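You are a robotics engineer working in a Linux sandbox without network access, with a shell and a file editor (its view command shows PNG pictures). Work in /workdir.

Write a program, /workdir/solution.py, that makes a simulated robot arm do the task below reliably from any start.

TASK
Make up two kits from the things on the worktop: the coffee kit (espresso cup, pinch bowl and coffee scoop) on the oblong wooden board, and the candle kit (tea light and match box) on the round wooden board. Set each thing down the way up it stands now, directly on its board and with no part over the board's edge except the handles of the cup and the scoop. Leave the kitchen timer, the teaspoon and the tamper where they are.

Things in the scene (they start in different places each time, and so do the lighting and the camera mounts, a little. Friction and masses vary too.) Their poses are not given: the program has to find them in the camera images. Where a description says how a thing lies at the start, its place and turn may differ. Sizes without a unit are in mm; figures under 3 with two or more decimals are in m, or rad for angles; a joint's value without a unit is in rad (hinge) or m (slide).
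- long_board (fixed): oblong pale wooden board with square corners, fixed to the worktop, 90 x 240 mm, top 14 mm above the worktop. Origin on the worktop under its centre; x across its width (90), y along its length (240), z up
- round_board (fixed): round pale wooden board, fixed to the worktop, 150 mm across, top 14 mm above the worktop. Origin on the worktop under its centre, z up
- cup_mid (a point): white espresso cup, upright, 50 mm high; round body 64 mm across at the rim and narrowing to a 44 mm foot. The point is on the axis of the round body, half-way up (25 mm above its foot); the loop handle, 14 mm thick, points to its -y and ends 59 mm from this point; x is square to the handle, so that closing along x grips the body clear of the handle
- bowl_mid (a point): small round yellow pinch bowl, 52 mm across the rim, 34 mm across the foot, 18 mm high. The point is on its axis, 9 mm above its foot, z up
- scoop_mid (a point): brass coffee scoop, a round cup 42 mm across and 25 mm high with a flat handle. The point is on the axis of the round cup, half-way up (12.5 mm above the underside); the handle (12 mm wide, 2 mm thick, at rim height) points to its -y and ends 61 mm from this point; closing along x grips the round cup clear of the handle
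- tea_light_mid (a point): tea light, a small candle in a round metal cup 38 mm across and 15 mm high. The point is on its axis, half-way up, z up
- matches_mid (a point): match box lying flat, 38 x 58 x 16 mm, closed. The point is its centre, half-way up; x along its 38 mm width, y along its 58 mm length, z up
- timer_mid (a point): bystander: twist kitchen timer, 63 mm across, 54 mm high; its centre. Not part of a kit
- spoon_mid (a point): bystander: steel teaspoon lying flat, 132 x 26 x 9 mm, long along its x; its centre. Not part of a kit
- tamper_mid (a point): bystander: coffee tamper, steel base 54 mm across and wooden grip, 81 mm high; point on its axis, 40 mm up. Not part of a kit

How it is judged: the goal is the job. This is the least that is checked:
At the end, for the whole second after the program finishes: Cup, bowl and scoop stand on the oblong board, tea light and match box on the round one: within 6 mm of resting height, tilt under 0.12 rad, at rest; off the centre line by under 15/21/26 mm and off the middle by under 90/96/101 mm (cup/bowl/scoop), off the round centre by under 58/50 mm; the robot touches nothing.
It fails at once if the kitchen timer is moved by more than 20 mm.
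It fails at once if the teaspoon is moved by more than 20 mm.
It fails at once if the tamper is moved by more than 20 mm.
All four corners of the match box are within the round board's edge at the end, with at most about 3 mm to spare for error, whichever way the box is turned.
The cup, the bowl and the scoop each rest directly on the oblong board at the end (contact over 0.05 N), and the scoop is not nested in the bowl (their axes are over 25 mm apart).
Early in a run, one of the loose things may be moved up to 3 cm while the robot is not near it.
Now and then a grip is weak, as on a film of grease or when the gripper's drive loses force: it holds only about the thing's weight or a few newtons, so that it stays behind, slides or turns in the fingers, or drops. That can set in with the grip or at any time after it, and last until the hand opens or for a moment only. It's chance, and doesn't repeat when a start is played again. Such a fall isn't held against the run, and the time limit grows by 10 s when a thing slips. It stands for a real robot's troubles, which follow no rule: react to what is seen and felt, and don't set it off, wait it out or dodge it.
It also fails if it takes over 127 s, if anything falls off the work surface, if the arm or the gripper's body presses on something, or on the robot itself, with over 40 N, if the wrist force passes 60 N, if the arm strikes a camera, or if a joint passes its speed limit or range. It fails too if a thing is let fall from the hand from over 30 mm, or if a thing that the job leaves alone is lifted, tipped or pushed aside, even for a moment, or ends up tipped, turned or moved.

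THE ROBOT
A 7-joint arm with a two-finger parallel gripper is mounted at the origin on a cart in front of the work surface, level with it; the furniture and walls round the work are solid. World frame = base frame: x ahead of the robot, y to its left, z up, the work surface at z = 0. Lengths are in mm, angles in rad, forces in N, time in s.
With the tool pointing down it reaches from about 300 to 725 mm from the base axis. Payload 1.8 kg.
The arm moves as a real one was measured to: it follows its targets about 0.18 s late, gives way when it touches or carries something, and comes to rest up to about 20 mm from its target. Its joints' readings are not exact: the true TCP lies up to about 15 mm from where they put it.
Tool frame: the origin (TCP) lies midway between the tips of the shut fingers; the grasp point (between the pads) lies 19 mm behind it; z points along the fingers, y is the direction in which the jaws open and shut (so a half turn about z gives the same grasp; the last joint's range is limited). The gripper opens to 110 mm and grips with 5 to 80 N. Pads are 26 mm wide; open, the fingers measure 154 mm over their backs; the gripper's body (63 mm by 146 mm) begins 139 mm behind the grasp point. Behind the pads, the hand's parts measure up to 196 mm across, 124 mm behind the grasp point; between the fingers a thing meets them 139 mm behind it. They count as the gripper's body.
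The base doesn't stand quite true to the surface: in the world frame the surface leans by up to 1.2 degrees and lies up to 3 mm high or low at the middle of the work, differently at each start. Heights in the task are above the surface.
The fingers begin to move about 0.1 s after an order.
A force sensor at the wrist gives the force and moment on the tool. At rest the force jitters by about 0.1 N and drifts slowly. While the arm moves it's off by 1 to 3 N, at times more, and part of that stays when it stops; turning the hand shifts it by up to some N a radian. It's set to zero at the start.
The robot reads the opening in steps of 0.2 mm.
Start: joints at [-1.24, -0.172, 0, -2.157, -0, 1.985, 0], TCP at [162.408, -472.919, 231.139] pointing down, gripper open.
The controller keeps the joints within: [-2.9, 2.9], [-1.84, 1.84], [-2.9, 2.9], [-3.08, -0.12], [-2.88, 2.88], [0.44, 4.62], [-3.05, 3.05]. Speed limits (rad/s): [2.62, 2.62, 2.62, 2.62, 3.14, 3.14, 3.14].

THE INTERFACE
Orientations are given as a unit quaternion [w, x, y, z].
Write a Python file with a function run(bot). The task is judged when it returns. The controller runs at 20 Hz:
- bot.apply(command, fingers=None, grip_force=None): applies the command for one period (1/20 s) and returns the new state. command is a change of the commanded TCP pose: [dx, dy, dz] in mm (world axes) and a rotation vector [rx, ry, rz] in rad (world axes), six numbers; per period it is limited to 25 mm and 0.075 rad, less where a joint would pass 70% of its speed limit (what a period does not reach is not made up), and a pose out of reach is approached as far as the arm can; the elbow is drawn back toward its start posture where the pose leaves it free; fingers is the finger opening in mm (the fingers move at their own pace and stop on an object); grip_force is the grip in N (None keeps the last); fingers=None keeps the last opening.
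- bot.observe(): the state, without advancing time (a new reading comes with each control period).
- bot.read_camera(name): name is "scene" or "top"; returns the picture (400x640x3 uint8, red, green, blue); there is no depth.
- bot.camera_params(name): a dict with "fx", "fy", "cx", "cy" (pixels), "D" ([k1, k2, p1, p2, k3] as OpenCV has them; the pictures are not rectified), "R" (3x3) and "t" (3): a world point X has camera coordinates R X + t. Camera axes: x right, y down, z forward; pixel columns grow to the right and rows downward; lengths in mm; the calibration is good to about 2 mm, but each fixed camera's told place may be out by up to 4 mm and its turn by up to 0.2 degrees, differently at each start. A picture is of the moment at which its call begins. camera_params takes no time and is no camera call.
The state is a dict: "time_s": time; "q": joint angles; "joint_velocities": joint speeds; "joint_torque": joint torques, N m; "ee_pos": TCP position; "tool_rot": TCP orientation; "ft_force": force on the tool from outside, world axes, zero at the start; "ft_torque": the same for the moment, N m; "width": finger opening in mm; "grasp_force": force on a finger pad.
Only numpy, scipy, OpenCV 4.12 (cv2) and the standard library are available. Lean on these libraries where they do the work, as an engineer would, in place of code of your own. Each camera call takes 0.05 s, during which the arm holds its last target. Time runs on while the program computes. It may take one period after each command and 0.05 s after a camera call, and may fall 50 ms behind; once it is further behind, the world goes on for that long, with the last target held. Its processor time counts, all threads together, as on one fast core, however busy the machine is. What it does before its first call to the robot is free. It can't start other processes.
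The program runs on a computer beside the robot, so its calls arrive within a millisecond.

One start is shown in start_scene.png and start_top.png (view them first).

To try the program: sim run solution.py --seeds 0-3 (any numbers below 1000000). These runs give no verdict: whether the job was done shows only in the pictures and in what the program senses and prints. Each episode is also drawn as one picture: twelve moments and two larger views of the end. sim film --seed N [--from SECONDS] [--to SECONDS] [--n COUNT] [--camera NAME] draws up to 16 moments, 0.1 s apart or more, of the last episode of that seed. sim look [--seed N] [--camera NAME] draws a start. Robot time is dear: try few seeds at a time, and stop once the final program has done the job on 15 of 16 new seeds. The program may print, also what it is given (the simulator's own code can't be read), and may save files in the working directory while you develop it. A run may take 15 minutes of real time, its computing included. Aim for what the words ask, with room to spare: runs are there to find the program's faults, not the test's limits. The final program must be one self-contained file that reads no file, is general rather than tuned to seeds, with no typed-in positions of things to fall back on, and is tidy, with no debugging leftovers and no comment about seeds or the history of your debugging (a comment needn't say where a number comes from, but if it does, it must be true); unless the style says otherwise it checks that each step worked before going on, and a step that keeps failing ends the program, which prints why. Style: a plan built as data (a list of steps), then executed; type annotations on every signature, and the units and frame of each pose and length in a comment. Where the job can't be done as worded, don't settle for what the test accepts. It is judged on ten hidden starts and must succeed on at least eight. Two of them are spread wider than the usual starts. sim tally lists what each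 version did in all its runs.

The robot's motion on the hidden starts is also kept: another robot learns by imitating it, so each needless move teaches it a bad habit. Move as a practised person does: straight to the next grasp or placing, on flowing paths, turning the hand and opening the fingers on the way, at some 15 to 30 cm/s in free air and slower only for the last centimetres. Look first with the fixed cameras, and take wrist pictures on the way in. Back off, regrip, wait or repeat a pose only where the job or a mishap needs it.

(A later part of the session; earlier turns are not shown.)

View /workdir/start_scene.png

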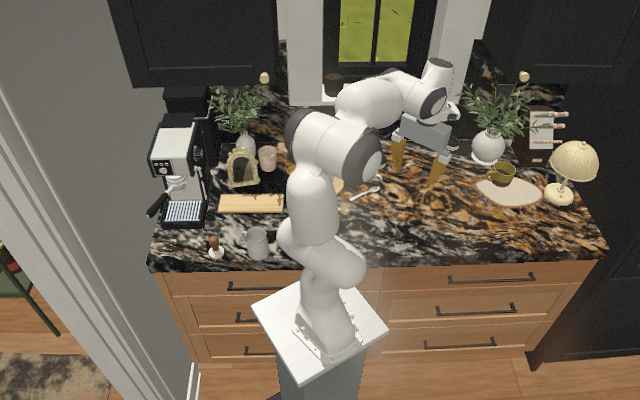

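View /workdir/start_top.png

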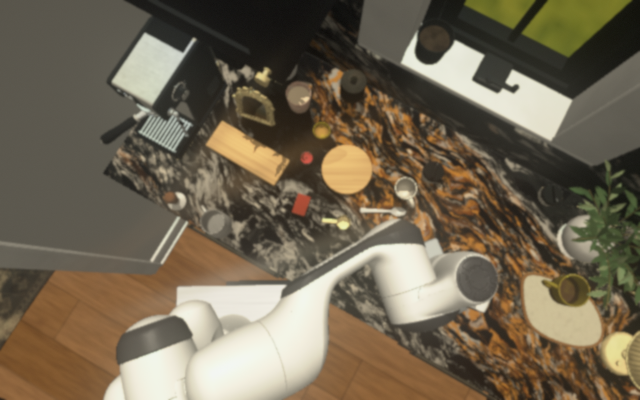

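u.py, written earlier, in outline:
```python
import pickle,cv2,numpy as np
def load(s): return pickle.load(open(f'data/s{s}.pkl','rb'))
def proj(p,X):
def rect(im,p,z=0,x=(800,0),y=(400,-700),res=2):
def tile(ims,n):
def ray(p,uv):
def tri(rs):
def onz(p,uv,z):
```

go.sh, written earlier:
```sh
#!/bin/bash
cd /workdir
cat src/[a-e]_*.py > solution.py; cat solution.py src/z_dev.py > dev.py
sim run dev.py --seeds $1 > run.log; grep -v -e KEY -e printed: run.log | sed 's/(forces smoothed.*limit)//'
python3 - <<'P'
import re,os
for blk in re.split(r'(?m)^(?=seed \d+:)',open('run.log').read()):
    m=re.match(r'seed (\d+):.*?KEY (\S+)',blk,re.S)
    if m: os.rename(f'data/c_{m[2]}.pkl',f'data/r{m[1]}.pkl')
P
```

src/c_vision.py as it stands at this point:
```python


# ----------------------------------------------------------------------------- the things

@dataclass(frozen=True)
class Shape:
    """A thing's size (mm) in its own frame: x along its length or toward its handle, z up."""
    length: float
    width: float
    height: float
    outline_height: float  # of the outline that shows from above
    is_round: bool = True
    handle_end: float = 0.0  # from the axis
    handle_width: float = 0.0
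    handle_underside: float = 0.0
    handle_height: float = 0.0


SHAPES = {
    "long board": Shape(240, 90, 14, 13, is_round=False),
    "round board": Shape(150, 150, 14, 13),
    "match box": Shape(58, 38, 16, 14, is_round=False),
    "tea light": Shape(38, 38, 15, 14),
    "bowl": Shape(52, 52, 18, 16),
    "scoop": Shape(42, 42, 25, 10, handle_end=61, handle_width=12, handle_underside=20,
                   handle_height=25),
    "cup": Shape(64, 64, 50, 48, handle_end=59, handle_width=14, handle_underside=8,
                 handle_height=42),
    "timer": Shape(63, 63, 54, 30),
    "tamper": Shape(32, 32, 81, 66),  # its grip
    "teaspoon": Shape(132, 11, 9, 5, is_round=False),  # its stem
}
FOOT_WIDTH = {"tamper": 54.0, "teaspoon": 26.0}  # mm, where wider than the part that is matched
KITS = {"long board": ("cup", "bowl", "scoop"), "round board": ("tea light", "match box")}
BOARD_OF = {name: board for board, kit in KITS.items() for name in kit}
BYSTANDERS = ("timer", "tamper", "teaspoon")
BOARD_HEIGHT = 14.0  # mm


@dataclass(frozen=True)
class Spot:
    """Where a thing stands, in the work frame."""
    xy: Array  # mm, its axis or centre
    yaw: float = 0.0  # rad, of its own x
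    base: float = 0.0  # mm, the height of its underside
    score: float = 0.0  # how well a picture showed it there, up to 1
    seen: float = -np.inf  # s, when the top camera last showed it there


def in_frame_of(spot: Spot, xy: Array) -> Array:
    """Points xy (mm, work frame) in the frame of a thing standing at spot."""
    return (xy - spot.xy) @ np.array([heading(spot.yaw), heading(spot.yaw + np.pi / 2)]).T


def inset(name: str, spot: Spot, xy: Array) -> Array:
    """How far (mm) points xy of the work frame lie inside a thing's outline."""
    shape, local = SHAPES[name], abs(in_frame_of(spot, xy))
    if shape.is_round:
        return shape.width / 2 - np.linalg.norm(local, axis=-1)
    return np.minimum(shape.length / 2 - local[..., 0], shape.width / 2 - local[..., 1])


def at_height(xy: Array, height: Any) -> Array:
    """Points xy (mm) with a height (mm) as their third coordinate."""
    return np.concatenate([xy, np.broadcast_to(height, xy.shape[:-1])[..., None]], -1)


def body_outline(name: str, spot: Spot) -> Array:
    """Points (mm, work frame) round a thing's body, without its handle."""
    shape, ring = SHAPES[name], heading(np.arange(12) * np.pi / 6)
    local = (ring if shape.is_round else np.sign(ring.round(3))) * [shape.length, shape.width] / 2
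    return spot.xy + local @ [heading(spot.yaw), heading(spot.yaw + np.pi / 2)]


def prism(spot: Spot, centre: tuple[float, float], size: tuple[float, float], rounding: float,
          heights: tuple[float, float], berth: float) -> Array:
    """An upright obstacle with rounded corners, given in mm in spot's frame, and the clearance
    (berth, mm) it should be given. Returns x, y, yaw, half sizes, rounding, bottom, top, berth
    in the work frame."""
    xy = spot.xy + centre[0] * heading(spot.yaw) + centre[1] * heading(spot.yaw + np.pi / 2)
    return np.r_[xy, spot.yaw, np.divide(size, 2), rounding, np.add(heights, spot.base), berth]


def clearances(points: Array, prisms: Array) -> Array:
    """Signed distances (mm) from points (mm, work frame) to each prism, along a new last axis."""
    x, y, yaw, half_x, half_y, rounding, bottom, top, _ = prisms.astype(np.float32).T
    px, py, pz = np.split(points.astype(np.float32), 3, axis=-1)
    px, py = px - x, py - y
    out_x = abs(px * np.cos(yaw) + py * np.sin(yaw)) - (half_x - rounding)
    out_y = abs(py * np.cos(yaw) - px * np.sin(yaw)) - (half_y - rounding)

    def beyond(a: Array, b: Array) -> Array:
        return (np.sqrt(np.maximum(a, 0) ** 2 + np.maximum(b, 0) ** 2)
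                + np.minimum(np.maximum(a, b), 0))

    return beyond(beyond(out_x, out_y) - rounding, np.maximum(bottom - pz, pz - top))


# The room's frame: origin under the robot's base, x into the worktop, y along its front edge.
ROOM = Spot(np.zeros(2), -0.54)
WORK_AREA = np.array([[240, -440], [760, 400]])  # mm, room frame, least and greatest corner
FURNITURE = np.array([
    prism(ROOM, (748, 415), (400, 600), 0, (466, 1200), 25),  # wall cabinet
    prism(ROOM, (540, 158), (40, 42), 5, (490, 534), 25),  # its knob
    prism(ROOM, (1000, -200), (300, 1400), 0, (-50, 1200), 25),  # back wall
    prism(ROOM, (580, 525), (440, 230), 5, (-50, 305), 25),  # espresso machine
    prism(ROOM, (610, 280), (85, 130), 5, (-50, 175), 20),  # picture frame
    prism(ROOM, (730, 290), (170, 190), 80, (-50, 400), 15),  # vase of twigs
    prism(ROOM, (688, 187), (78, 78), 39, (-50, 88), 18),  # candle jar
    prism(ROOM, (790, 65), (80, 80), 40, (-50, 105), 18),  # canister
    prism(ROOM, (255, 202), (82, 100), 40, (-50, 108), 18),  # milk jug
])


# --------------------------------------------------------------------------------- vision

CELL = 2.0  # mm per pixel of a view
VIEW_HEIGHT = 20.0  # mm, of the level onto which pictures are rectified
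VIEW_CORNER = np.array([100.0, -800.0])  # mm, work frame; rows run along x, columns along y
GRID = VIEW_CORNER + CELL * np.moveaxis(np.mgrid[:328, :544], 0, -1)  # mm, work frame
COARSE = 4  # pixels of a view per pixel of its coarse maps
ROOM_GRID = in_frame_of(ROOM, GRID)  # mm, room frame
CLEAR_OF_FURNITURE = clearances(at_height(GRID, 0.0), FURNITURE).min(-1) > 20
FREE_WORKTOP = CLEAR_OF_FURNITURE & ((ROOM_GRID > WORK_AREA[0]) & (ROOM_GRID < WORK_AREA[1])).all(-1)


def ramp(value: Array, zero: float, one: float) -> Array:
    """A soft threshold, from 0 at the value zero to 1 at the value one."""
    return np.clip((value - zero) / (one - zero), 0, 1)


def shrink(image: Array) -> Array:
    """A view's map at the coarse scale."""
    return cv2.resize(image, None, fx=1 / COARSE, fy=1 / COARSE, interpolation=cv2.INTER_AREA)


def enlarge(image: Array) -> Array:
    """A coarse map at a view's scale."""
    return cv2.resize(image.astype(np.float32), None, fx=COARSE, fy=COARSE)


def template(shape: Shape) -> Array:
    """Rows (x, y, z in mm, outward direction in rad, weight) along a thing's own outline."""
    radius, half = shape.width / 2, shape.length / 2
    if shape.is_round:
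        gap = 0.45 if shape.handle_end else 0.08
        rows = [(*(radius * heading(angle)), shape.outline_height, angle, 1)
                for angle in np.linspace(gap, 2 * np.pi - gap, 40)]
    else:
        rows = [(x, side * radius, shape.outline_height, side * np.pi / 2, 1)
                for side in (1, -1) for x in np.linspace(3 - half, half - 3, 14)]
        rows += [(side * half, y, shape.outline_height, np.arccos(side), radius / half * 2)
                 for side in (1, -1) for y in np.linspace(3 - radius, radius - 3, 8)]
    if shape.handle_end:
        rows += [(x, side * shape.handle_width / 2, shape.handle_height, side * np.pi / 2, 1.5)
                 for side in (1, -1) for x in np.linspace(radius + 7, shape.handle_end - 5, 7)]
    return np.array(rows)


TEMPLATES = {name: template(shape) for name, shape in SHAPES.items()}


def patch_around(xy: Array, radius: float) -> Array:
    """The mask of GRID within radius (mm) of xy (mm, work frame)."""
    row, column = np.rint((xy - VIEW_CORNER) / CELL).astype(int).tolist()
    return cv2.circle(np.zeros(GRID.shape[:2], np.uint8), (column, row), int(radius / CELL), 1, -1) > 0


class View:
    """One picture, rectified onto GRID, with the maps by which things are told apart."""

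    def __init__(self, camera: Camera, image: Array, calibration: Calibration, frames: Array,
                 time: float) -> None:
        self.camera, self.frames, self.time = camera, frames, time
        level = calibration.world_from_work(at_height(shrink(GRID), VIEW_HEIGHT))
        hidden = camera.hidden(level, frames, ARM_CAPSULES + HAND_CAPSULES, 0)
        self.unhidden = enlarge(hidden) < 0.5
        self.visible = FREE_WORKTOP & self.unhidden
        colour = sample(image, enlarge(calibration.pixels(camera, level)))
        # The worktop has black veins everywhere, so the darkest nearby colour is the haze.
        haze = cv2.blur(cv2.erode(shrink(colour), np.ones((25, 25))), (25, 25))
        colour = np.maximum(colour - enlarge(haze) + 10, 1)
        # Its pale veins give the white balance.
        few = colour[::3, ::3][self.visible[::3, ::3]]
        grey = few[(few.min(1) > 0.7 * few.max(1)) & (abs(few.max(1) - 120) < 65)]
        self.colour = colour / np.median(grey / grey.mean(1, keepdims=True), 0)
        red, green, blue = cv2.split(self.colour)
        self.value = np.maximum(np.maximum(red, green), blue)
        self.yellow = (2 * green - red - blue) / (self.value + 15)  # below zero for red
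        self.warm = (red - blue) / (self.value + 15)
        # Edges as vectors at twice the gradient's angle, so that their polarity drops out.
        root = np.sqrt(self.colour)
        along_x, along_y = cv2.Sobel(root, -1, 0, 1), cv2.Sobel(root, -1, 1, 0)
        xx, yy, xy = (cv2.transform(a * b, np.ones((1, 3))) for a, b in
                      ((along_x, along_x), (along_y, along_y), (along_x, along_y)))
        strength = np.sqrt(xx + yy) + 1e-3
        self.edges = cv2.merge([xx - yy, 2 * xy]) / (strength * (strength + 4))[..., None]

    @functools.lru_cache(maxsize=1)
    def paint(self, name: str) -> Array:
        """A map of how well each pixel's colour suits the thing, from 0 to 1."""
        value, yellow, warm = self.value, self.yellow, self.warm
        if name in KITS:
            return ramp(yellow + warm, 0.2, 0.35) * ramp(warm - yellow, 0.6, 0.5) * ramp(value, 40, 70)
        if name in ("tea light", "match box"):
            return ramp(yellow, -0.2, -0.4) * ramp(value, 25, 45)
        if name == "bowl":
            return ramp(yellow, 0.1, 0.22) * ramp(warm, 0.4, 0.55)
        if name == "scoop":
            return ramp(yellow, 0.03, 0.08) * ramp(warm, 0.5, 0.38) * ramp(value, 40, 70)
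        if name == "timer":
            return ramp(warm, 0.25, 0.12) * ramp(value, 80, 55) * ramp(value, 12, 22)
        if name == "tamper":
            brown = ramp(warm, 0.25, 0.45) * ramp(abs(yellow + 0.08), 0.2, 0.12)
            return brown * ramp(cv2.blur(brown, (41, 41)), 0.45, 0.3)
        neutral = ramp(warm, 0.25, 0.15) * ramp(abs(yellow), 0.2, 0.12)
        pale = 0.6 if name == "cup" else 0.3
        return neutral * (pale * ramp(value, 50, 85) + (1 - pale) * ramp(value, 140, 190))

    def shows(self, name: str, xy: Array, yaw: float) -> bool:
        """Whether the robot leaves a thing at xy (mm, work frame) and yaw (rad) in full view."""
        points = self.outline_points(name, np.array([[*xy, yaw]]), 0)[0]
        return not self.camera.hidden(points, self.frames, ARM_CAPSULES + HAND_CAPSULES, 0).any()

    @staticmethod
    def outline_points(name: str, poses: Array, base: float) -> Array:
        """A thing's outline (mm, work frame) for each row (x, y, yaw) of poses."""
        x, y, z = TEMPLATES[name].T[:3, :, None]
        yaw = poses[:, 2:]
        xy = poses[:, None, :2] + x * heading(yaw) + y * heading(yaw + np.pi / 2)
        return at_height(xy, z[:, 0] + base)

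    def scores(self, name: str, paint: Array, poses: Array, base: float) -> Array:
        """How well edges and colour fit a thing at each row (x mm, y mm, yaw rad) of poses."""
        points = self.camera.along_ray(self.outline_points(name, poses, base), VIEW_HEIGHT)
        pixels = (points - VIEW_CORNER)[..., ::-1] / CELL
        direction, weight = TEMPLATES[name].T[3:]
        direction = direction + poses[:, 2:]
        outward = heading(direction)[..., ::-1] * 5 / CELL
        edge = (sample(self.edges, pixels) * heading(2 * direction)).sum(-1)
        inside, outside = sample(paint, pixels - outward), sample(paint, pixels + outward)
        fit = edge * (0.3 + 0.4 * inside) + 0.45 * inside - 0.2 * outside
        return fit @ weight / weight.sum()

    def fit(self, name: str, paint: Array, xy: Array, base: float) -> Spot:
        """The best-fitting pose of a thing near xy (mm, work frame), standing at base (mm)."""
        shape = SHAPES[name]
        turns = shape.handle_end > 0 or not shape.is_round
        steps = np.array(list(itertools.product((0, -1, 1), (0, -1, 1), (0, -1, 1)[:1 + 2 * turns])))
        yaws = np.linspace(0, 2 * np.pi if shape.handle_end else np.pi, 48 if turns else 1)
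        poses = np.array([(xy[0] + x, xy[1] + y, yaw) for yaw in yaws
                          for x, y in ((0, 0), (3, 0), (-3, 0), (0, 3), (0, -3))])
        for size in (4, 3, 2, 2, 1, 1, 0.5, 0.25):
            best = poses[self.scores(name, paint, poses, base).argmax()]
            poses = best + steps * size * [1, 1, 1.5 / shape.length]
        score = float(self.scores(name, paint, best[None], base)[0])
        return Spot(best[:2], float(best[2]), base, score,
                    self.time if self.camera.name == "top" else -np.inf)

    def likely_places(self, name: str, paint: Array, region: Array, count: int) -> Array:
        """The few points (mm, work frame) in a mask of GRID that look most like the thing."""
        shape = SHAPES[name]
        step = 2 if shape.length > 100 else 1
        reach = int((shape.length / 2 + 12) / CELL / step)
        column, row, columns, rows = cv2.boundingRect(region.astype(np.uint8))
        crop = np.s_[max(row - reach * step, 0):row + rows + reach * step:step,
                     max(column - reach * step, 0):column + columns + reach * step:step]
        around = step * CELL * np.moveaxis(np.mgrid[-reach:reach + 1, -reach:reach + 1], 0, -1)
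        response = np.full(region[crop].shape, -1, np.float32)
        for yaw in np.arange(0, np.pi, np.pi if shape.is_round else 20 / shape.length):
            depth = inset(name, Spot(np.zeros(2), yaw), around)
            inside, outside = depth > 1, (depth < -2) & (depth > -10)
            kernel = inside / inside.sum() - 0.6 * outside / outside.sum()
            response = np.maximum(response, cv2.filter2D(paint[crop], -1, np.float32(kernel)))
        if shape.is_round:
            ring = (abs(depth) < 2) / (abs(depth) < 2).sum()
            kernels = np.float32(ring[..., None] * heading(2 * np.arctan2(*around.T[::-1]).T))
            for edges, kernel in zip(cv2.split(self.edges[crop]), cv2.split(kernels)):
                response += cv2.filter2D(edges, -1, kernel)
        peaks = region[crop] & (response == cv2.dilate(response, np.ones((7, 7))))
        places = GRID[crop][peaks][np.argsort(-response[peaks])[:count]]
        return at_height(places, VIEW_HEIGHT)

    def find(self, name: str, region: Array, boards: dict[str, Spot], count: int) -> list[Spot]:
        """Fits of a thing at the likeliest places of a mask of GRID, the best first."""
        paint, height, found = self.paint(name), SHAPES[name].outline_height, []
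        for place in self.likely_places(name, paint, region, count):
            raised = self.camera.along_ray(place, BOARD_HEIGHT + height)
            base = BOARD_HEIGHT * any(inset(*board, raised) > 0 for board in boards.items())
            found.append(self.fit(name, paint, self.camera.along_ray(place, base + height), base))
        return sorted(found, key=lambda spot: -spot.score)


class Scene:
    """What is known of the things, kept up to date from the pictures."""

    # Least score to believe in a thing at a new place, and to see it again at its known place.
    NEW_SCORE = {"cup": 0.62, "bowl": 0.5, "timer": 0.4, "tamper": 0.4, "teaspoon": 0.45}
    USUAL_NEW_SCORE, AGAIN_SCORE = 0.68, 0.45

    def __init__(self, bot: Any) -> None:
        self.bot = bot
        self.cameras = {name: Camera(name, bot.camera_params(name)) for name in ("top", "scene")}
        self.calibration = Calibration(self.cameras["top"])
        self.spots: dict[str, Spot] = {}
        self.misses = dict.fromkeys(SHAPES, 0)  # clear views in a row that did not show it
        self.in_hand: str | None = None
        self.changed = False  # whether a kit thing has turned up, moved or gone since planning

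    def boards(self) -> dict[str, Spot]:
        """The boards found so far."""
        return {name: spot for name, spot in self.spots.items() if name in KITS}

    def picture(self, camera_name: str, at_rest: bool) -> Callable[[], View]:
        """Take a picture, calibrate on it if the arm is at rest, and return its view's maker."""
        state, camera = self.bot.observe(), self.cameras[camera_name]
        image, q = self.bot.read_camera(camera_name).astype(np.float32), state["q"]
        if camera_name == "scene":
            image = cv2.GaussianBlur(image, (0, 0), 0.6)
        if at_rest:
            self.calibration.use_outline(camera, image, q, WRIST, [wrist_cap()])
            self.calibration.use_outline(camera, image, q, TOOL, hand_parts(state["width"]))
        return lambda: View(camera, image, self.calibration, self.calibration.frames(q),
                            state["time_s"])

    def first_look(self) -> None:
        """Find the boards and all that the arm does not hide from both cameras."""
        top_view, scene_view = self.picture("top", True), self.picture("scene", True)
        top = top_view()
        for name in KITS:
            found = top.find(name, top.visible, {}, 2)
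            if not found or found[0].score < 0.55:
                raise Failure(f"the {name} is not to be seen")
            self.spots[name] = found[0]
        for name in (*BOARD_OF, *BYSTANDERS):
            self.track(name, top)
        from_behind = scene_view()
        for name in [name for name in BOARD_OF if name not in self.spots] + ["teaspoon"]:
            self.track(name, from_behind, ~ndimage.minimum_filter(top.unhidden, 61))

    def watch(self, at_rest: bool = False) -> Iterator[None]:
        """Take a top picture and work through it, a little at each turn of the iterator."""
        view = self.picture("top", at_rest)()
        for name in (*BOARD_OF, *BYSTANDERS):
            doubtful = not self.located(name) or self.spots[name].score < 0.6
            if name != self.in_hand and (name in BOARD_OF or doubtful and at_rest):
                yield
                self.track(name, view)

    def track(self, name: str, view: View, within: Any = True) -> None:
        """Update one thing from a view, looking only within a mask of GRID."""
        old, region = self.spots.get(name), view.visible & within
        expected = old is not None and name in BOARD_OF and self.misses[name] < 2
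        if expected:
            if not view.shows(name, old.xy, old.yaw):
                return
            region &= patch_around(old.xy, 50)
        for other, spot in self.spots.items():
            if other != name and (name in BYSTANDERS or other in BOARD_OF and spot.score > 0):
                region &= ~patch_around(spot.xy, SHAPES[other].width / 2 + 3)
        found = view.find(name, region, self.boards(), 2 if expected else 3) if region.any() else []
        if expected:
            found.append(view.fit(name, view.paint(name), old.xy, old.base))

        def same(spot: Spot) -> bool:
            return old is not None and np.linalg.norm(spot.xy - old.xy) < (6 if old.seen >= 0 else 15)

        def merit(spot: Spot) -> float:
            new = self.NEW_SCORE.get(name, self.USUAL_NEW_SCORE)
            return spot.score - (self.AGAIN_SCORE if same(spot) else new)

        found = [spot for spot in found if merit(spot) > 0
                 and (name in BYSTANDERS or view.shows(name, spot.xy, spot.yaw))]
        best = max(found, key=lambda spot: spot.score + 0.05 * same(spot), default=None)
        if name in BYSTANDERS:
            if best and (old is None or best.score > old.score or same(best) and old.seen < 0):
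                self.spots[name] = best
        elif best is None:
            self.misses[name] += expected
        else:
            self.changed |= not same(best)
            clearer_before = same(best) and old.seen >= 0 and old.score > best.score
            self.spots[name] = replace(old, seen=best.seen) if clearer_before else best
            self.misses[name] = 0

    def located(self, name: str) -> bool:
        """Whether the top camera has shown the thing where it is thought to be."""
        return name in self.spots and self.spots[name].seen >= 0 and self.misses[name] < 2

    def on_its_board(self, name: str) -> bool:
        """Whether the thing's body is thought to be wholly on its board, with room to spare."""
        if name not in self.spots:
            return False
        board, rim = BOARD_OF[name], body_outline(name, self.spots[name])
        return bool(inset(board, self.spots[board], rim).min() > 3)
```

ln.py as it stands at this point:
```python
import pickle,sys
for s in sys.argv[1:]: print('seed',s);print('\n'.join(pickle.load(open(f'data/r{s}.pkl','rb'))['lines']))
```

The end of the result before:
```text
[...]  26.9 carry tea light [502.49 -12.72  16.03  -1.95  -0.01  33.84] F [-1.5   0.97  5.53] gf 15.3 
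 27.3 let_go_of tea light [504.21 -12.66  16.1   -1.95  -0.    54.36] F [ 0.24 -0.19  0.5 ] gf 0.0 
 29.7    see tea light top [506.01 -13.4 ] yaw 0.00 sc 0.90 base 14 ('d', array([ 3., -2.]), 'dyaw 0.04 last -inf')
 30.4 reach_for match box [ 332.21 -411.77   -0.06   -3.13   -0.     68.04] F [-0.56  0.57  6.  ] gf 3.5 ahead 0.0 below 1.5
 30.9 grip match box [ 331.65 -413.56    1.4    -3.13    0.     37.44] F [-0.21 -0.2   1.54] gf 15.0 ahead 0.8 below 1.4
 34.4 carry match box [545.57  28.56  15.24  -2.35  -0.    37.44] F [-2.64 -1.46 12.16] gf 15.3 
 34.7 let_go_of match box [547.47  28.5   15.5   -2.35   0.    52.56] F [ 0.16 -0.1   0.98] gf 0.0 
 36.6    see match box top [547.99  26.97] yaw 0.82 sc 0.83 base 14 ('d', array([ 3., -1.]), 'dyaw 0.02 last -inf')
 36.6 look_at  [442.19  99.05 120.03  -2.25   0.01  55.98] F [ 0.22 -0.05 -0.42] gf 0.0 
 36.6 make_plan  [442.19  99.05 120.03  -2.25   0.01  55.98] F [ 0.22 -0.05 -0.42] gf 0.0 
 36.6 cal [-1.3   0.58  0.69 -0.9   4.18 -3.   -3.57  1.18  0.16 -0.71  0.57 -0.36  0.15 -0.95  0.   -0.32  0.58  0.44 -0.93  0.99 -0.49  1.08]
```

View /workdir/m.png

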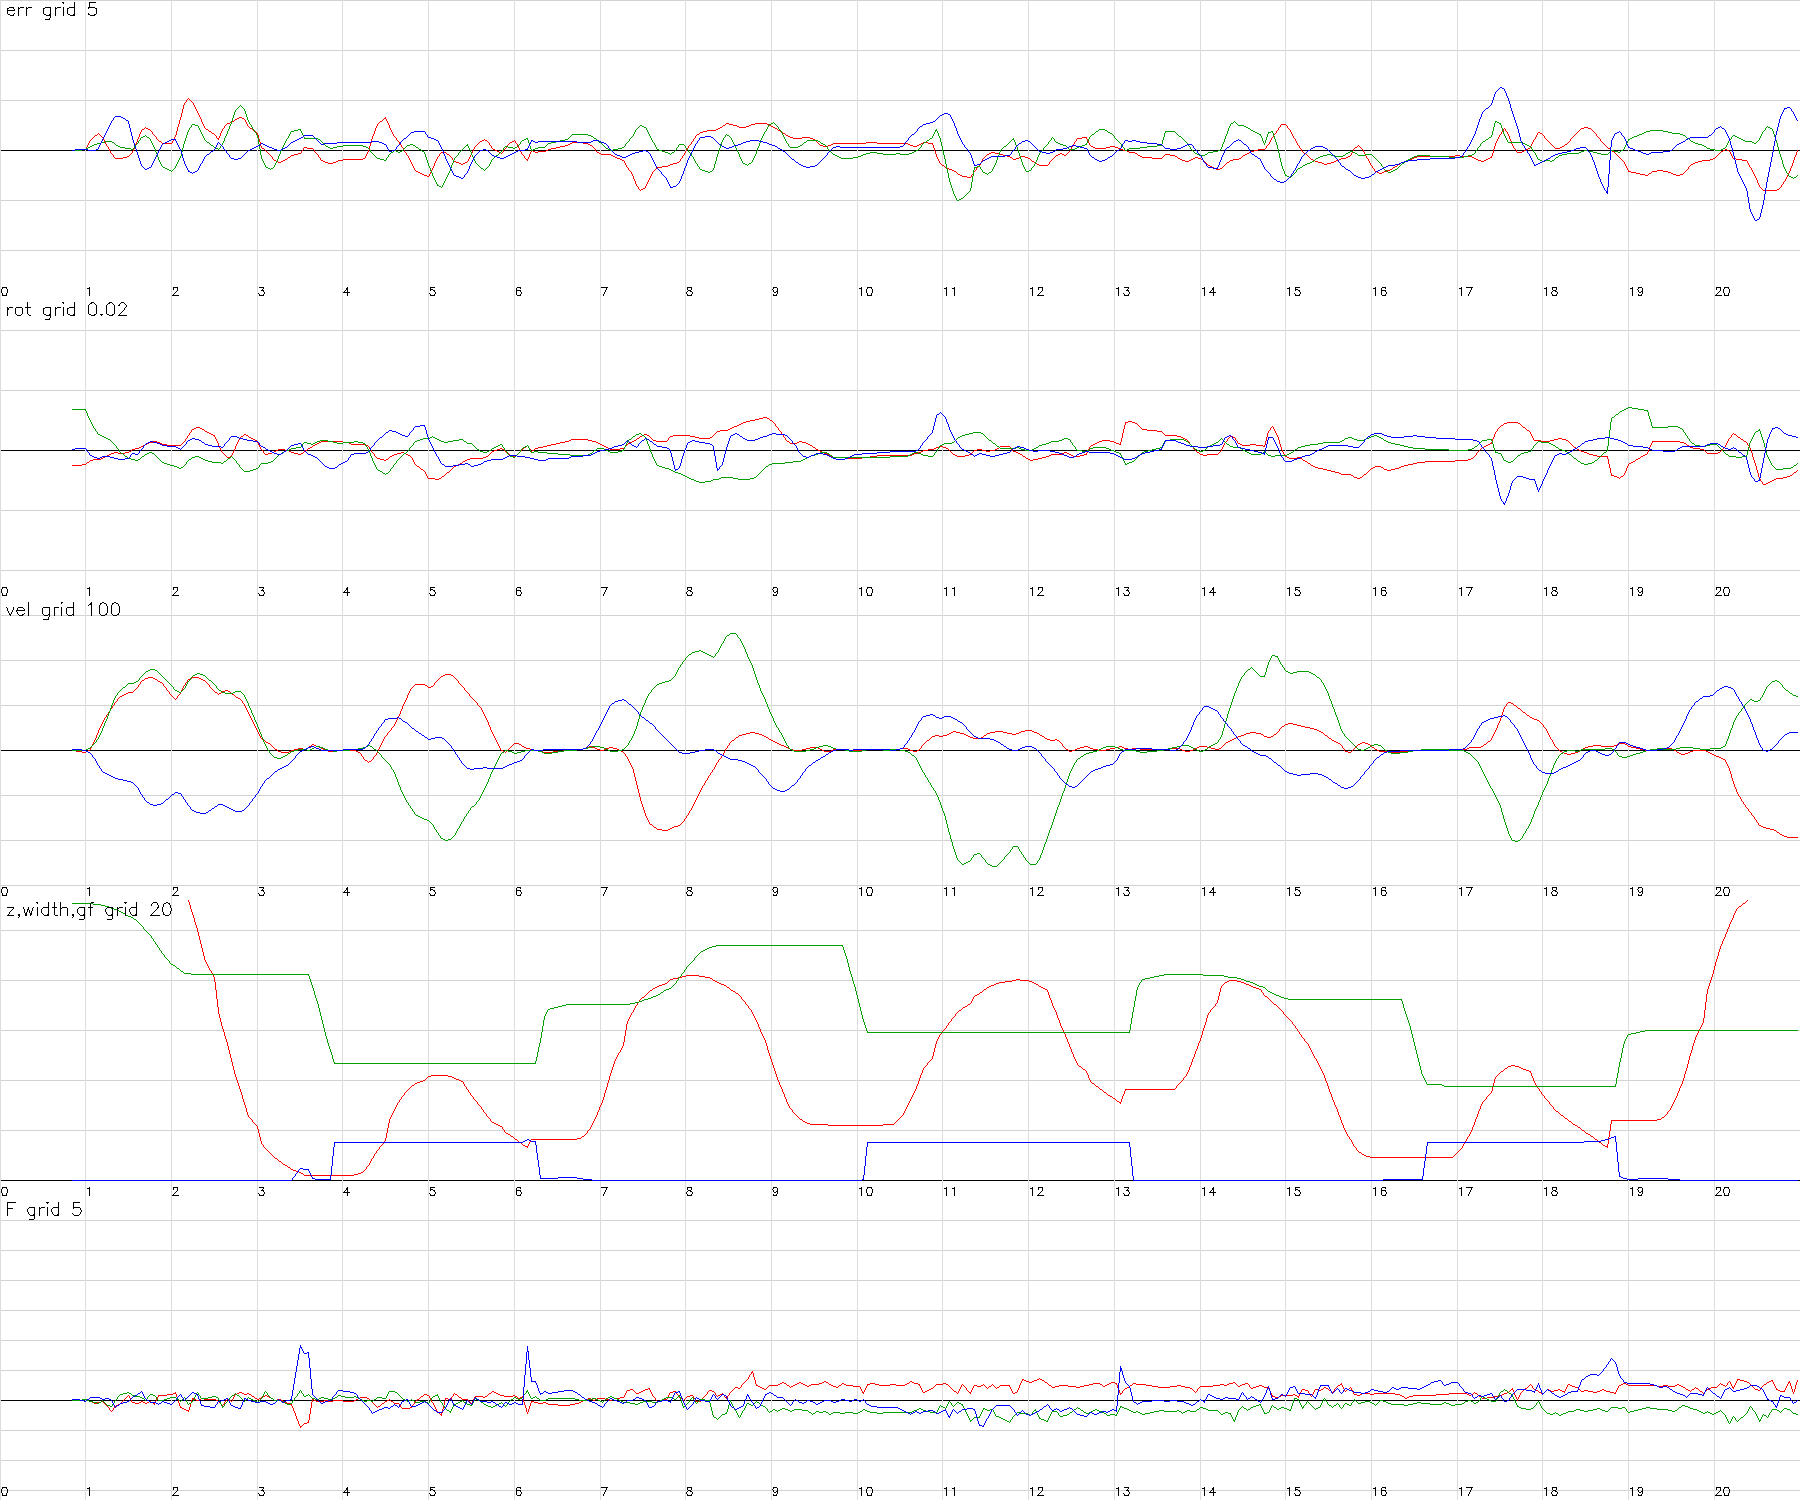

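```bash
cd /workdir; python3 - <<'E'
t=open('src/c_vision.py').read()
t=t.replace("            self.changed |= not same(best)\n","            self.changed |= not (same(best) and (self.located(name) or self.on_its_board(name)))\n")
open('src/c_vision.py','w').write(t)
E
./go.sh 5,10,14,15,17,20,21,35
```

```text
seed 5: ran (34.23 s, 3.18 s of it while the program computed)
  peaks : {'wrist_N': 10.39, 'joint_speed': 0.63}
    Both kits are made up.
    err ['MOVED scoop 24 t2.1-4.2', 'tea light 0.8', 'match box 3.6', 'cup 3.2', 'bowl 2.5', 'scoop 8.1']
    margin {'cup': 13.5, 'bowl': 17.5, 'scoop': 17.1, 'tea light': 21.8, 'match box': 20.9}
seed 10: ran (41.2 s, 3.9 s of it while the program computed)
  peaks : {'wrist_N': 11.76, 'joint_speed': 0.7}
    Could not look at the cup, bowl, scoop, tea light, match box: the arm is held back.
    Could not look at the cup, bowl, scoop, tea light, match box: the arm is held back.
    Could not look at the cup, bowl, scoop, tea light, match box: no sight of the scoop.
    Could not look at the cup, bowl, scoop, tea light, match box: no sight of the scoop.
    Stopped: tried 4 times to look at the cup, bowl, scoop, tea light, match box.
    err ['MOVED match box 17 t1.9-5.8', 'tea light 2.7', 'bowl 2.5', 'match box 1.5', 'cup 2.8']
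    margin {'cup': 13.5, 'bowl': 17.4, 'scoop': 15.6, 'tea light': 20.4, 'match box': 19.2}
seed 14: ran (40.7 s, 3.65 s of it while the program computed)
  peaks : {'wrist_N': 9.71, 'joint_speed': 0.53}
    Could not look at the cup, bowl, scoop, tea light, match box: no sight of the scoop.
    Could not look at the cup, bowl, scoop, tea light, match box: no sight of the scoop.
    Could not look at the cup, bowl, scoop, tea light, match box: no sight of the scoop.
    Could not look at the cup, bowl, scoop, tea light, match box: no sight of the scoop.
    Stopped: tried 4 times to look at the cup, bowl, scoop, tea light, match box.
    err ['MOVED match box 15 t4.5-4.9', 'bowl 2.6', 'cup 2.4', 'tea light 3.5', 'scoop 3.6', 'match box 2.2']
    margin {'cup': 9.9, 'bowl': 17.1, 'scoop': 23.9, 'tea light': 18.0, 'match box': 21.5}
seed 15: ran (37.3 s, 3.35 s of it while the program computed)
  peaks : {'wrist_N': 9.69, 'joint_speed': 0.58}
    Both kits are made up.
    err ['MOVED bowl 29 t1.9-5.7', 'match box 1.5', 'bowl 1.9', 'tea light 2.5', 'cup 2.6', 'scoop 2.8']
    margin {'cup': 11.7, 'bowl': 18.4, 'scoop': 20.9, 'tea light': 25.5, 'match box': 17.8}
seed 17: ran (36.67 s, 2.82 s of it while the program computed)
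  peaks : {'wrist_N': 12.18, 'joint_speed': 0.58}
    Both kits are made up.
    err ['MOVED scoop 22 t2.1-6.4', 'bowl 1.5', 'tea light 2.0', 'cup 2.9', 'match box 2.9', 'scoop 6.1']
    margin {'cup': 9.7, 'bowl': 18.4, 'scoop': 18.0, 'tea light': 19.6, 'match box': 20.3}
seed 20: ran (36.89 s, 2.14 s of it while the program computed)
  peaks : {'wrist_N': 12.06, 'joint_speed': 0.52}
    Could not reach for the scoop: the fingers met something on the way.
    Both kits are made up.
    err ['MOVED scoop 21 t7.5-14.1', 'cup 2.3', 'tea light 1.5', 'bowl 3.7', 'scoop 6.0', 'match box 3.1']
    margin {'cup': 11.9, 'bowl': 16.7, 'scoop': 18.8, 'tea light': 20.8, 'match box': 17.8}
seed 21: ran (34.13 s, 2.03 s of it while the program computed)
  peaks : {'wrist_N': 12.3, 'joint_speed': 0.49}
    Both kits are made up.
    err ['MOVED match box 21 t6.1-6.6', 'tea light 3.5', 'scoop 5.2', 'cup 3.0', 'bowl 1.0', 'match box 1.8']
    margin {'cup': 9.8, 'bowl': 19.0, 'scoop': 17.4, 'tea light': 20.0, 'match box': 16.9}
seed 35: ran (42.01 s, 3.91 s of it while the program computed)
  peaks : {'wrist_N': 11.56, 'joint_speed': 0.34}
    Could not reach for the scoop: the fingers met something on the way.
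    Could not carry the tea light: it slipped from the fingers.
    Both kits are made up.
    err ['cup 1.9', 'scoop 5.3', 'tea light 13.8', 'bowl 1.6', 'tea light 3.0', 'match box 3.4']
    margin {'cup': 9.8, 'bowl': 17.6, 'scoop': 18.3, 'tea light': 18.6, 'match box': 23.4}
seed 5 drawn, picture: /workdir/pics/film_61_5.png
seed 10 drawn, picture: /workdir/pics/film_61_10.png
seed 14 drawn, picture: /workdir/pics/film_61_14.png
seed 15 drawn, picture: /workdir/pics/film_61_15.png
seed 17 drawn, picture: /workdir/pics/film_61_17.png
seed 20 drawn, picture: /workdir/pics/film_61_20.png
seed 21 drawn, picture: /workdir/pics/film_61_21.png
seed 35 drawn, picture: /workdir/pics/film_61_35.png
8 run
```

```bash
cd /workdir; python3 ln.py 10 | tail -24; python3 ln.py 20 | head -40; python3 ln.py 35 | head -45; cat > fin.py <<'E'
import sys
from u import *
ims=[]
for s in sys.argv[1:]:
    d=pickle.load(open(f'data/r{s}.pkl','rb'));im=cv2.imdecode([p for p in d['pics'] if p[0]=='top'][-1][2],1)
    for b,h in (('long board',140),('round board',95)):
        x,y=d['spots'][b]['xy'].round();r=rect(im,d['top_p'],14,(x+140,x-140),(y+h,y-h),.75 )[...,::-1].copy();cv2.putText(r,s,(5,22),0,.7,(255,255,255),2)
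        ims.append(r if h>100 else np.hstack([ims.pop(),r]))
cv2.imwrite('m.png',tile(ims,3))
E
python3 fin.py 0 1 2 3 5 10 14 15 17 20 21 35
```

View /workdir/m.png

```text
 20.3 let_go_of match box [486.59  47.07  15.91  -1.1   -0.    72.18] F [-0.29  0.24  0.23] gf 0.0 
 23.0 reach_for cup [ 404.79 -213.08   22.2    -0.84    0.     93.96] F [-0.19  0.13  0.32] gf 0.0 ahead 0.0 below 22.0
 23.5 grip cup [ 404.84 -212.89   22.18   -0.84    0.     59.04] F [ 0.11 -0.14  0.77] gf 15.0 ahead 0.4 below 22.2
 25.2    see match box top [486.43  46.94] yaw 0.47 sc 0.88 base 14 ('d', array([1.5, 0. ]), 'dyaw 0.00 last -inf')
 25.9 carry cup [ 519.11 -449.52   36.16    0.01   -0.     58.86] F [-0.92  1.46  7.06] gf 15.0 
 26.2 let_go_of cup [ 519.5  -449.27   36.4     0.01   -0.     80.28] F [0.28 0.45 1.08] gf 0.0 
 28.6    see cup top [ 521.51 -447.52] yaw 3.15 sc 0.75 base 14 ('d', array([2., 2.]), 'dyaw -0.01 last -inf')
 30.2 reach_for scoop [ 499.75 -202.02    9.04   -1.21   -0.6    72.  ] F [ 0.26 -0.12 -0.12] gf 0.0 ahead -9.7 below 8.8
 30.7 grip scoop [ 498.98 -202.64    7.75   -1.22   -0.6    38.34] F [-0.23  0.2   0.84] gf 15.0 ahead -10.6 below 7.8
 34.0 carry scoop [ 639.93 -341.53   21.79    0.46   -0.61   38.34] F [-1.15 -1.27  9.08] gf 15.2 
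 34.3 let_go_of scoop [ 637.2  -348.23   23.18    0.44   -0.61   58.5 ] F [-1.22 -0.23  1.65] gf 0.0 
 35.5 MISHAP the arm is held back
 35.5 look_at  [ 639.14 -325.74  134.09   -5.77   -0.53   59.94] F [ 1.51 -0.82  1.41] gf 0.0 
 35.5 make_plan  [ 639.14 -325.74  134.09   -5.77   -0.53   59.94] F [ 1.51 -0.82  1.41] gf 0.0 
 36.0 MISHAP the arm is held back
 36.0 look_at  [ 561.5  -296.7    79.94    0.4    -0.43   59.94] F [-1.41  1.59  0.4 ] gf 0.0 
 36.0 make_plan  [ 561.5  -296.7    79.94    0.4    -0.43   59.94] F [-1.41  1.59  0.4 ] gf 0.0 
 37.9 MISHAP no sight of the scoop
 37.9 look_at  [ 408.23 -182.39  119.82    0.44    0.     59.94] F [-0.3  -0.14 -0.37] gf 0.0 
 37.9 make_plan  [ 408.23 -182.39  119.82    0.44    0.     59.94] F [-0.3  -0.14 -0.37] gf 0.0 
 39.0 MISHAP no sight of the scoop
 39.0 look_at  [ 410.75 -184.63  119.65    0.43   -0.     59.94] F [0.06 0.18 0.09] gf 0.0 
 39.0 make_plan  [ 410.75 -184.63  119.65    0.43   -0.     59.94] F [0.06 0.18 0.09] gf 0.0 
 39.0 cal [-0.78  0.5   0.4  -0.58  3.68 -2.85 -3.34  0.4  -0.08 -1.35  0.74  0.29  0.09  0.23  0.23 -0.08  0.67 -0.32  0.    0.77 -0.62  0.41]
seed 20
  0.2    see cup top [ 491.56 -268.62] yaw 5.85 sc 0.83 base 0 
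  0.2    see scoop top [ 366.67 -337.34] yaw 0.69 sc 0.77 base 0 
  0.2    see tea light top [ 488.54 -342.53] yaw 0.00 sc 0.86 base 0 
  0.3    see timer top [ 430.83 -577.34] yaw 0.00 sc 0.60 base 0 
  0.3    see tamper top [380.05 148.75] yaw 0.00 sc 0.67 base 0 
  0.5    see match box scene [ 330.69 -409.35] yaw 0.83 sc 0.72 base 0 
  0.5    see teaspoon scene [ 221.3  -332.64] yaw 1.47 sc 0.63 base 0 
  0.7 make_plan  [ 165.95 -469.71  230.09   -1.22    0.01  110.52] F [0. 0. 0.] gf 0.0 
  3.0 MISHAP the fingers met something on the way
  3.0 reach_for scoop [ 366.04 -338.95    7.27   -2.46   -0.     72.  ] F [-1.14 -0.98  2.88] gf 1.4 
  3.1 make_plan  [ 366.04 -338.95    7.27   -2.46   -0.     72.  ] F [-1.14 -0.98  2.88] gf 1.4 
  4.4    see bowl top [ 278.41 -323.8 ] yaw 0.00 sc 0.77 base 0 
  5.0    see match box top [ 323.31 -407.82] yaw 0.87 sc 0.81 base 0 ('d', array([-7.39,  1.54]), 'dyaw 0.04 last -inf')
  5.5    see scoop top [ 366.67 -337.34] yaw 0.69 sc 0.77 base 0 ('d', array([0., 0.]), 'dyaw 0.00 last -inf')
  6.5 reach_for cup [ 490.8  -268.99   21.8    -0.7     0.     93.96] F [ 0.2  -0.29  0.43] gf 0.0 ahead 0.0 below 22.0
  7.0 grip cup [ 486.01 -265.92   19.02   -0.7     0.01   59.04] F [-0.13  0.17  2.11] gf 15.0 ahead 6.0 below 19.0
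  8.9 carry cup [ 379.18 -204.29   32.65   -0.74    0.     59.04] F [-2.17  1.25  8.92] gf 15.0 
  9.4    see teaspoon top [ 213.28 -334.62] yaw 1.44 sc 0.70 base 0 ('d', array([-8.01, -1.98]), 'dyaw -0.03 last -inf')
  9.4 let_go_of cup [ 380.09 -203.94   32.87   -0.73   -0.     80.28] F [ 0.5  -0.07  1.  ] gf 0.0 
  9.6 make_plan  [ 380.09 -203.94   32.87   -0.73   -0.     80.28] F [ 0.5  -0.07  1.  ] gf 0.0 
 12.0 reach_for bowl [ 279.09 -324.63    1.01   -0.22   -0.01   82.08] F [-3.24  2.62 12.93] gf 7.0 ahead 0.0 below 1.5
 12.5 grip bowl [ 280.29 -323.34    2.23   -0.21   -0.     46.62] F [-0.14 -0.29  1.03] gf 15.1 ahead -1.8 below 2.2
 14.3    see scoop top [ 348.02 -346.91] yaw 0.69 sc 0.80 base 0 ('d', array([-18.65,  -9.57]), 'dyaw 0.00 last 7.5')
 14.7    see cup top [ 383.6  -210.56] yaw 5.84 sc 0.82 base 14 ('d', array([-0.01, -2.26]), 'dyaw 0.03 last -inf')
 14.9 carry bowl [ 431.97 -151.27   17.91    0.38    0.01   45.9 ] F [-0.92  0.28  2.85] gf 10.0 
 15.3 let_go_of bowl [ 434.66 -151.56   19.17    0.38    0.     68.04] F [-0.23 -0.45  1.29] gf 0.0 
 15.4 make_plan  [ 434.66 -151.56   19.17    0.38    0.     68.04] F [-0.23 -0.45  1.29] gf 0.0 
 17.8 reach_for tea light [ 488.63 -345.83    1.18   -0.14    0.02   68.04] F [-1.3   0.9   4.22] gf 2.4 ahead 0.0 below 1.5
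 18.3 grip tea light [ 489.93 -342.49    2.06   -0.14    0.     34.02] F [-0.02  0.55  0.44] gf 15.3 ahead -1.4 below 2.1
 19.8 carry tea light [ 532.28 -421.53   16.12   -0.19    0.     33.84] F [-1.67  0.81  8.08] gf 15.6 
 20.1 let_go_of tea light [ 532.68 -421.92   16.37   -0.19   -0.     54.36] F [-0.12  0.58 -0.39] gf 0.0 
 22.4 reach_for scoop [ 345.82 -346.26    6.43    0.69   -0.     72.  ] F [ 0.06 -0.08 -0.4 ] gf 0.0 ahead 0.0 below 7.0
 22.9 grip scoop [ 346.96 -345.48    6.37    0.69   -0.     37.26] F [ 0.24 -0.26 -0.36] gf 15.0 ahead -0.1 below 6.4
 23.2    see tea light top [ 529.43 -421.27] yaw 0.00 sc 0.85 base 14 ('d', array([-1.5,  0. ]), 'dyaw 0.05 last -inf')
 25.4    see bowl top [ 433.8  -150.55] yaw 0.00 sc 0.73 base 14 ('d', array([3.46, 1.38]), 'dyaw -0.60 last -inf')
 25.7 carry scoop [476.91 -97.9   21.5    0.76   0.    37.26] F [-3.55  1.96 15.66] gf 14.9 
 26.1 let_go_of scoop [478.57 -97.96  21.91   0.76  -0.    58.32] F [-0.18  0.1   0.6 ] gf 0.0 
 27.9    see scoop top [482.48 -95.88] yaw 0.77 sc 0.67 base 14 ('d', array([5.63, 2.08]), 'dyaw 0.01 last -inf')
 28.9 reach_for match box [ 324.74 -407.28    0.13    0.88    0.     68.04] F [-1.25  1.48  6.28] gf 3.6 ahead 0.0 below 1.5
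seed 35
  0.2    see cup top [ 337.99 -287.93] yaw 4.40 sc 0.62 base 0 
  0.2    see bowl top [ 529.13 -371.83] yaw 0.00 sc 0.76 base 0 
  0.3    see scoop top [ 466.85 -316.93] yaw 1.70 sc 0.88 base 0 
  0.3    see tea light top [ 401.12 -372.  ] yaw 0.00 sc 0.80 base 0 
  0.4    see match box top [ 549.29 -243.92] yaw 0.87 sc 0.91 base 0 
  0.4    see timer top [525.67 -91.79] yaw 0.00 sc 0.45 base 0 
  0.4    see tamper top [415.58 120.4 ] yaw 0.00 sc 0.68 base 0 
  0.5    see teaspoon scene [ 274.53 -269.57] yaw 1.43 sc 0.54 base 0 
  1.3 make_plan  [ 165.47 -467.9   231.38   -1.22    0.01  110.52] F [0. 0. 0.] gf 0.0 
  4.0 MISHAP the fingers met something on the way
  4.0 reach_for scoop [ 467.11 -318.81    7.76   -1.45   -0.     72.  ] F [-0.22 -0.94  1.9 ] gf 0.8 
  4.5 make_plan  [ 467.11 -318.81    7.76   -1.45   -0.     72.  ] F [-0.22 -0.94  1.9 ] gf 0.8 
  5.3    miss cup
  6.8 reach_for cup [ 336.84 -286.88   20.88   -1.89    0.     93.96] F [-0.11  0.15 -0.11] gf 0.0 ahead 0.0 below 22.0
  7.3 grip cup [ 333.62 -284.9    19.47   -1.88    0.     58.86] F [0.14 0.1  0.17] gf 15.0 ahead 1.5 below 19.5
  8.9    see scoop top [ 450.23 -294.75] yaw 1.72 sc 0.90 base 0 ('d', array([-16.62,  22.18]), 'dyaw 0.02 last -inf')
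  9.2 carry cup [ 403.94 -144.12   33.52   -1.78    0.     58.86] F [-1.15  1.25  7.61] gf 15.0 
  9.6    see timer top [ 280.52 -435.69] yaw 0.00 sc 0.76 base 0 ('d', array([-245.16, -343.89]), 'dyaw 0.00 last 0.0')
  9.7    see teaspoon top [ 267.27 -264.08] yaw 1.43 sc 0.65 base 0 ('d', array([-7.25,  5.49]), 'dyaw -0.01 last -inf')
  9.7 let_go_of cup [ 404.79 -145.01   34.09   -1.78    0.     80.28] F [-0.06 -0.18  1.28] gf 0.0 
 10.0 make_plan  [ 404.79 -145.01   34.09   -1.78    0.     80.28] F [-0.06 -0.18  1.28] gf 0.0 
 12.4 reach_for scoop [ 449.7  -295.42    7.17   -1.42    0.     72.  ] F [-0.06  0.12  0.32] gf 0.0 ahead 0.0 below 7.0
 12.9 grip scoop [ 449.18 -294.19    6.73   -1.42    0.     38.16] F [0.14 0.06 0.5 ] gf 15.0 ahead 0.7 below 6.7
 15.1    see cup top [ 402.4  -147.05] yaw 4.58 sc 0.46 base 14 ('d', array([-1.21, -1.42]), 'dyaw 0.08 last -inf')
 15.9 carry scoop [483.88 -23.31  20.72  -1.49   0.    37.62] F [-0.37 -0.83  2.53] gf 12.5 
 16.2 let_go_of scoop [485.18 -22.61  20.94  -1.49   0.    58.32] F [-0.25 -0.08  0.91] gf 0.3 
 19.1    see scoop top [486.99 -19.7 ] yaw 1.66 sc 0.72 base 14 ('d', array([3.05, 4.32]), 'dyaw 0.01 last -inf')
 19.6 reach_for tea light [ 400.89 -372.75    0.6    -1.49    0.01   68.04] F [-0.15  0.74  2.05] gf 1.5 ahead 0.0 below 1.5
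 20.1 grip tea light [ 400.38 -372.85    1.1    -1.49    0.     34.02] F [-0.11  0.13 -0.13] gf 15.2 ahead -0.3 below 1.1
 21.4 MISHAP it slipped from the fingers
 21.4 carry tea light [ 425.36 -417.48   39.79   -1.5    -0.     54.54] F [ 0.74 -1.23  0.31] gf 0.0 
 21.5 make_plan  [ 425.36 -417.48   39.79   -1.5    -0.     54.54] F [ 0.74 -1.23  0.31] gf 0.0 
 22.9    see tea light top [ 390.07 -377.52] yaw 0.00 sc 0.82 base 0 ('d', array([-13.76,   0.26]), 'dyaw 0.00 last -inf')
 23.1 reach_for bowl [ 530.04 -372.      0.09   -1.51    0.     82.08] F [-0.83  0.84  5.01] gf 3.0 ahead 0.0 below 1.5
 23.6 grip bowl [ 529.79 -372.38    1.36   -1.51   -0.     44.64] F [-0.    0.07 -0.06] gf 15.0 ahead -0.6 below 1.4
 26.2    miss cup
 26.6 carry bowl [443.37 -85.17  18.18  -1.63  -0.    44.64] F [-3.76  0.29 15.76] gf 16.3 
 26.9    miss cup
 26.9 let_go_of bowl [444.08 -85.6   18.63  -1.63  -0.    68.04] F [ 0.21 -0.35  1.28] gf 0.2 
 27.1 make_plan  [444.08 -85.6   18.63  -1.63  -0.    68.04] F [ 0.21 -0.35  1.28] gf 0.2 
 30.0 reach_for tea light [ 391.91 -376.63    0.15   -1.62   -0.     68.04] F [-1.35 -0.32  2.23] gf 1.5 ahead 0.0 below 1.5
 30.5 grip tea light [ 392.54 -377.06    0.88   -1.62   -0.     34.02] F [-0.46 -0.18  1.5 ] gf 15.0 ahead -1.0 below 0.9
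 30.8    see bowl top [443.9  -86.08] yaw 0.00 sc 0.78 base 14 ('d', array([ 0.5, -1.5]), 'dyaw 0.12 last -inf')
 32.1 carry tea light [ 449.61 -466.73   14.16   -1.52   -0.     34.02] F [-1.61  1.73  6.59] gf 15.2
```

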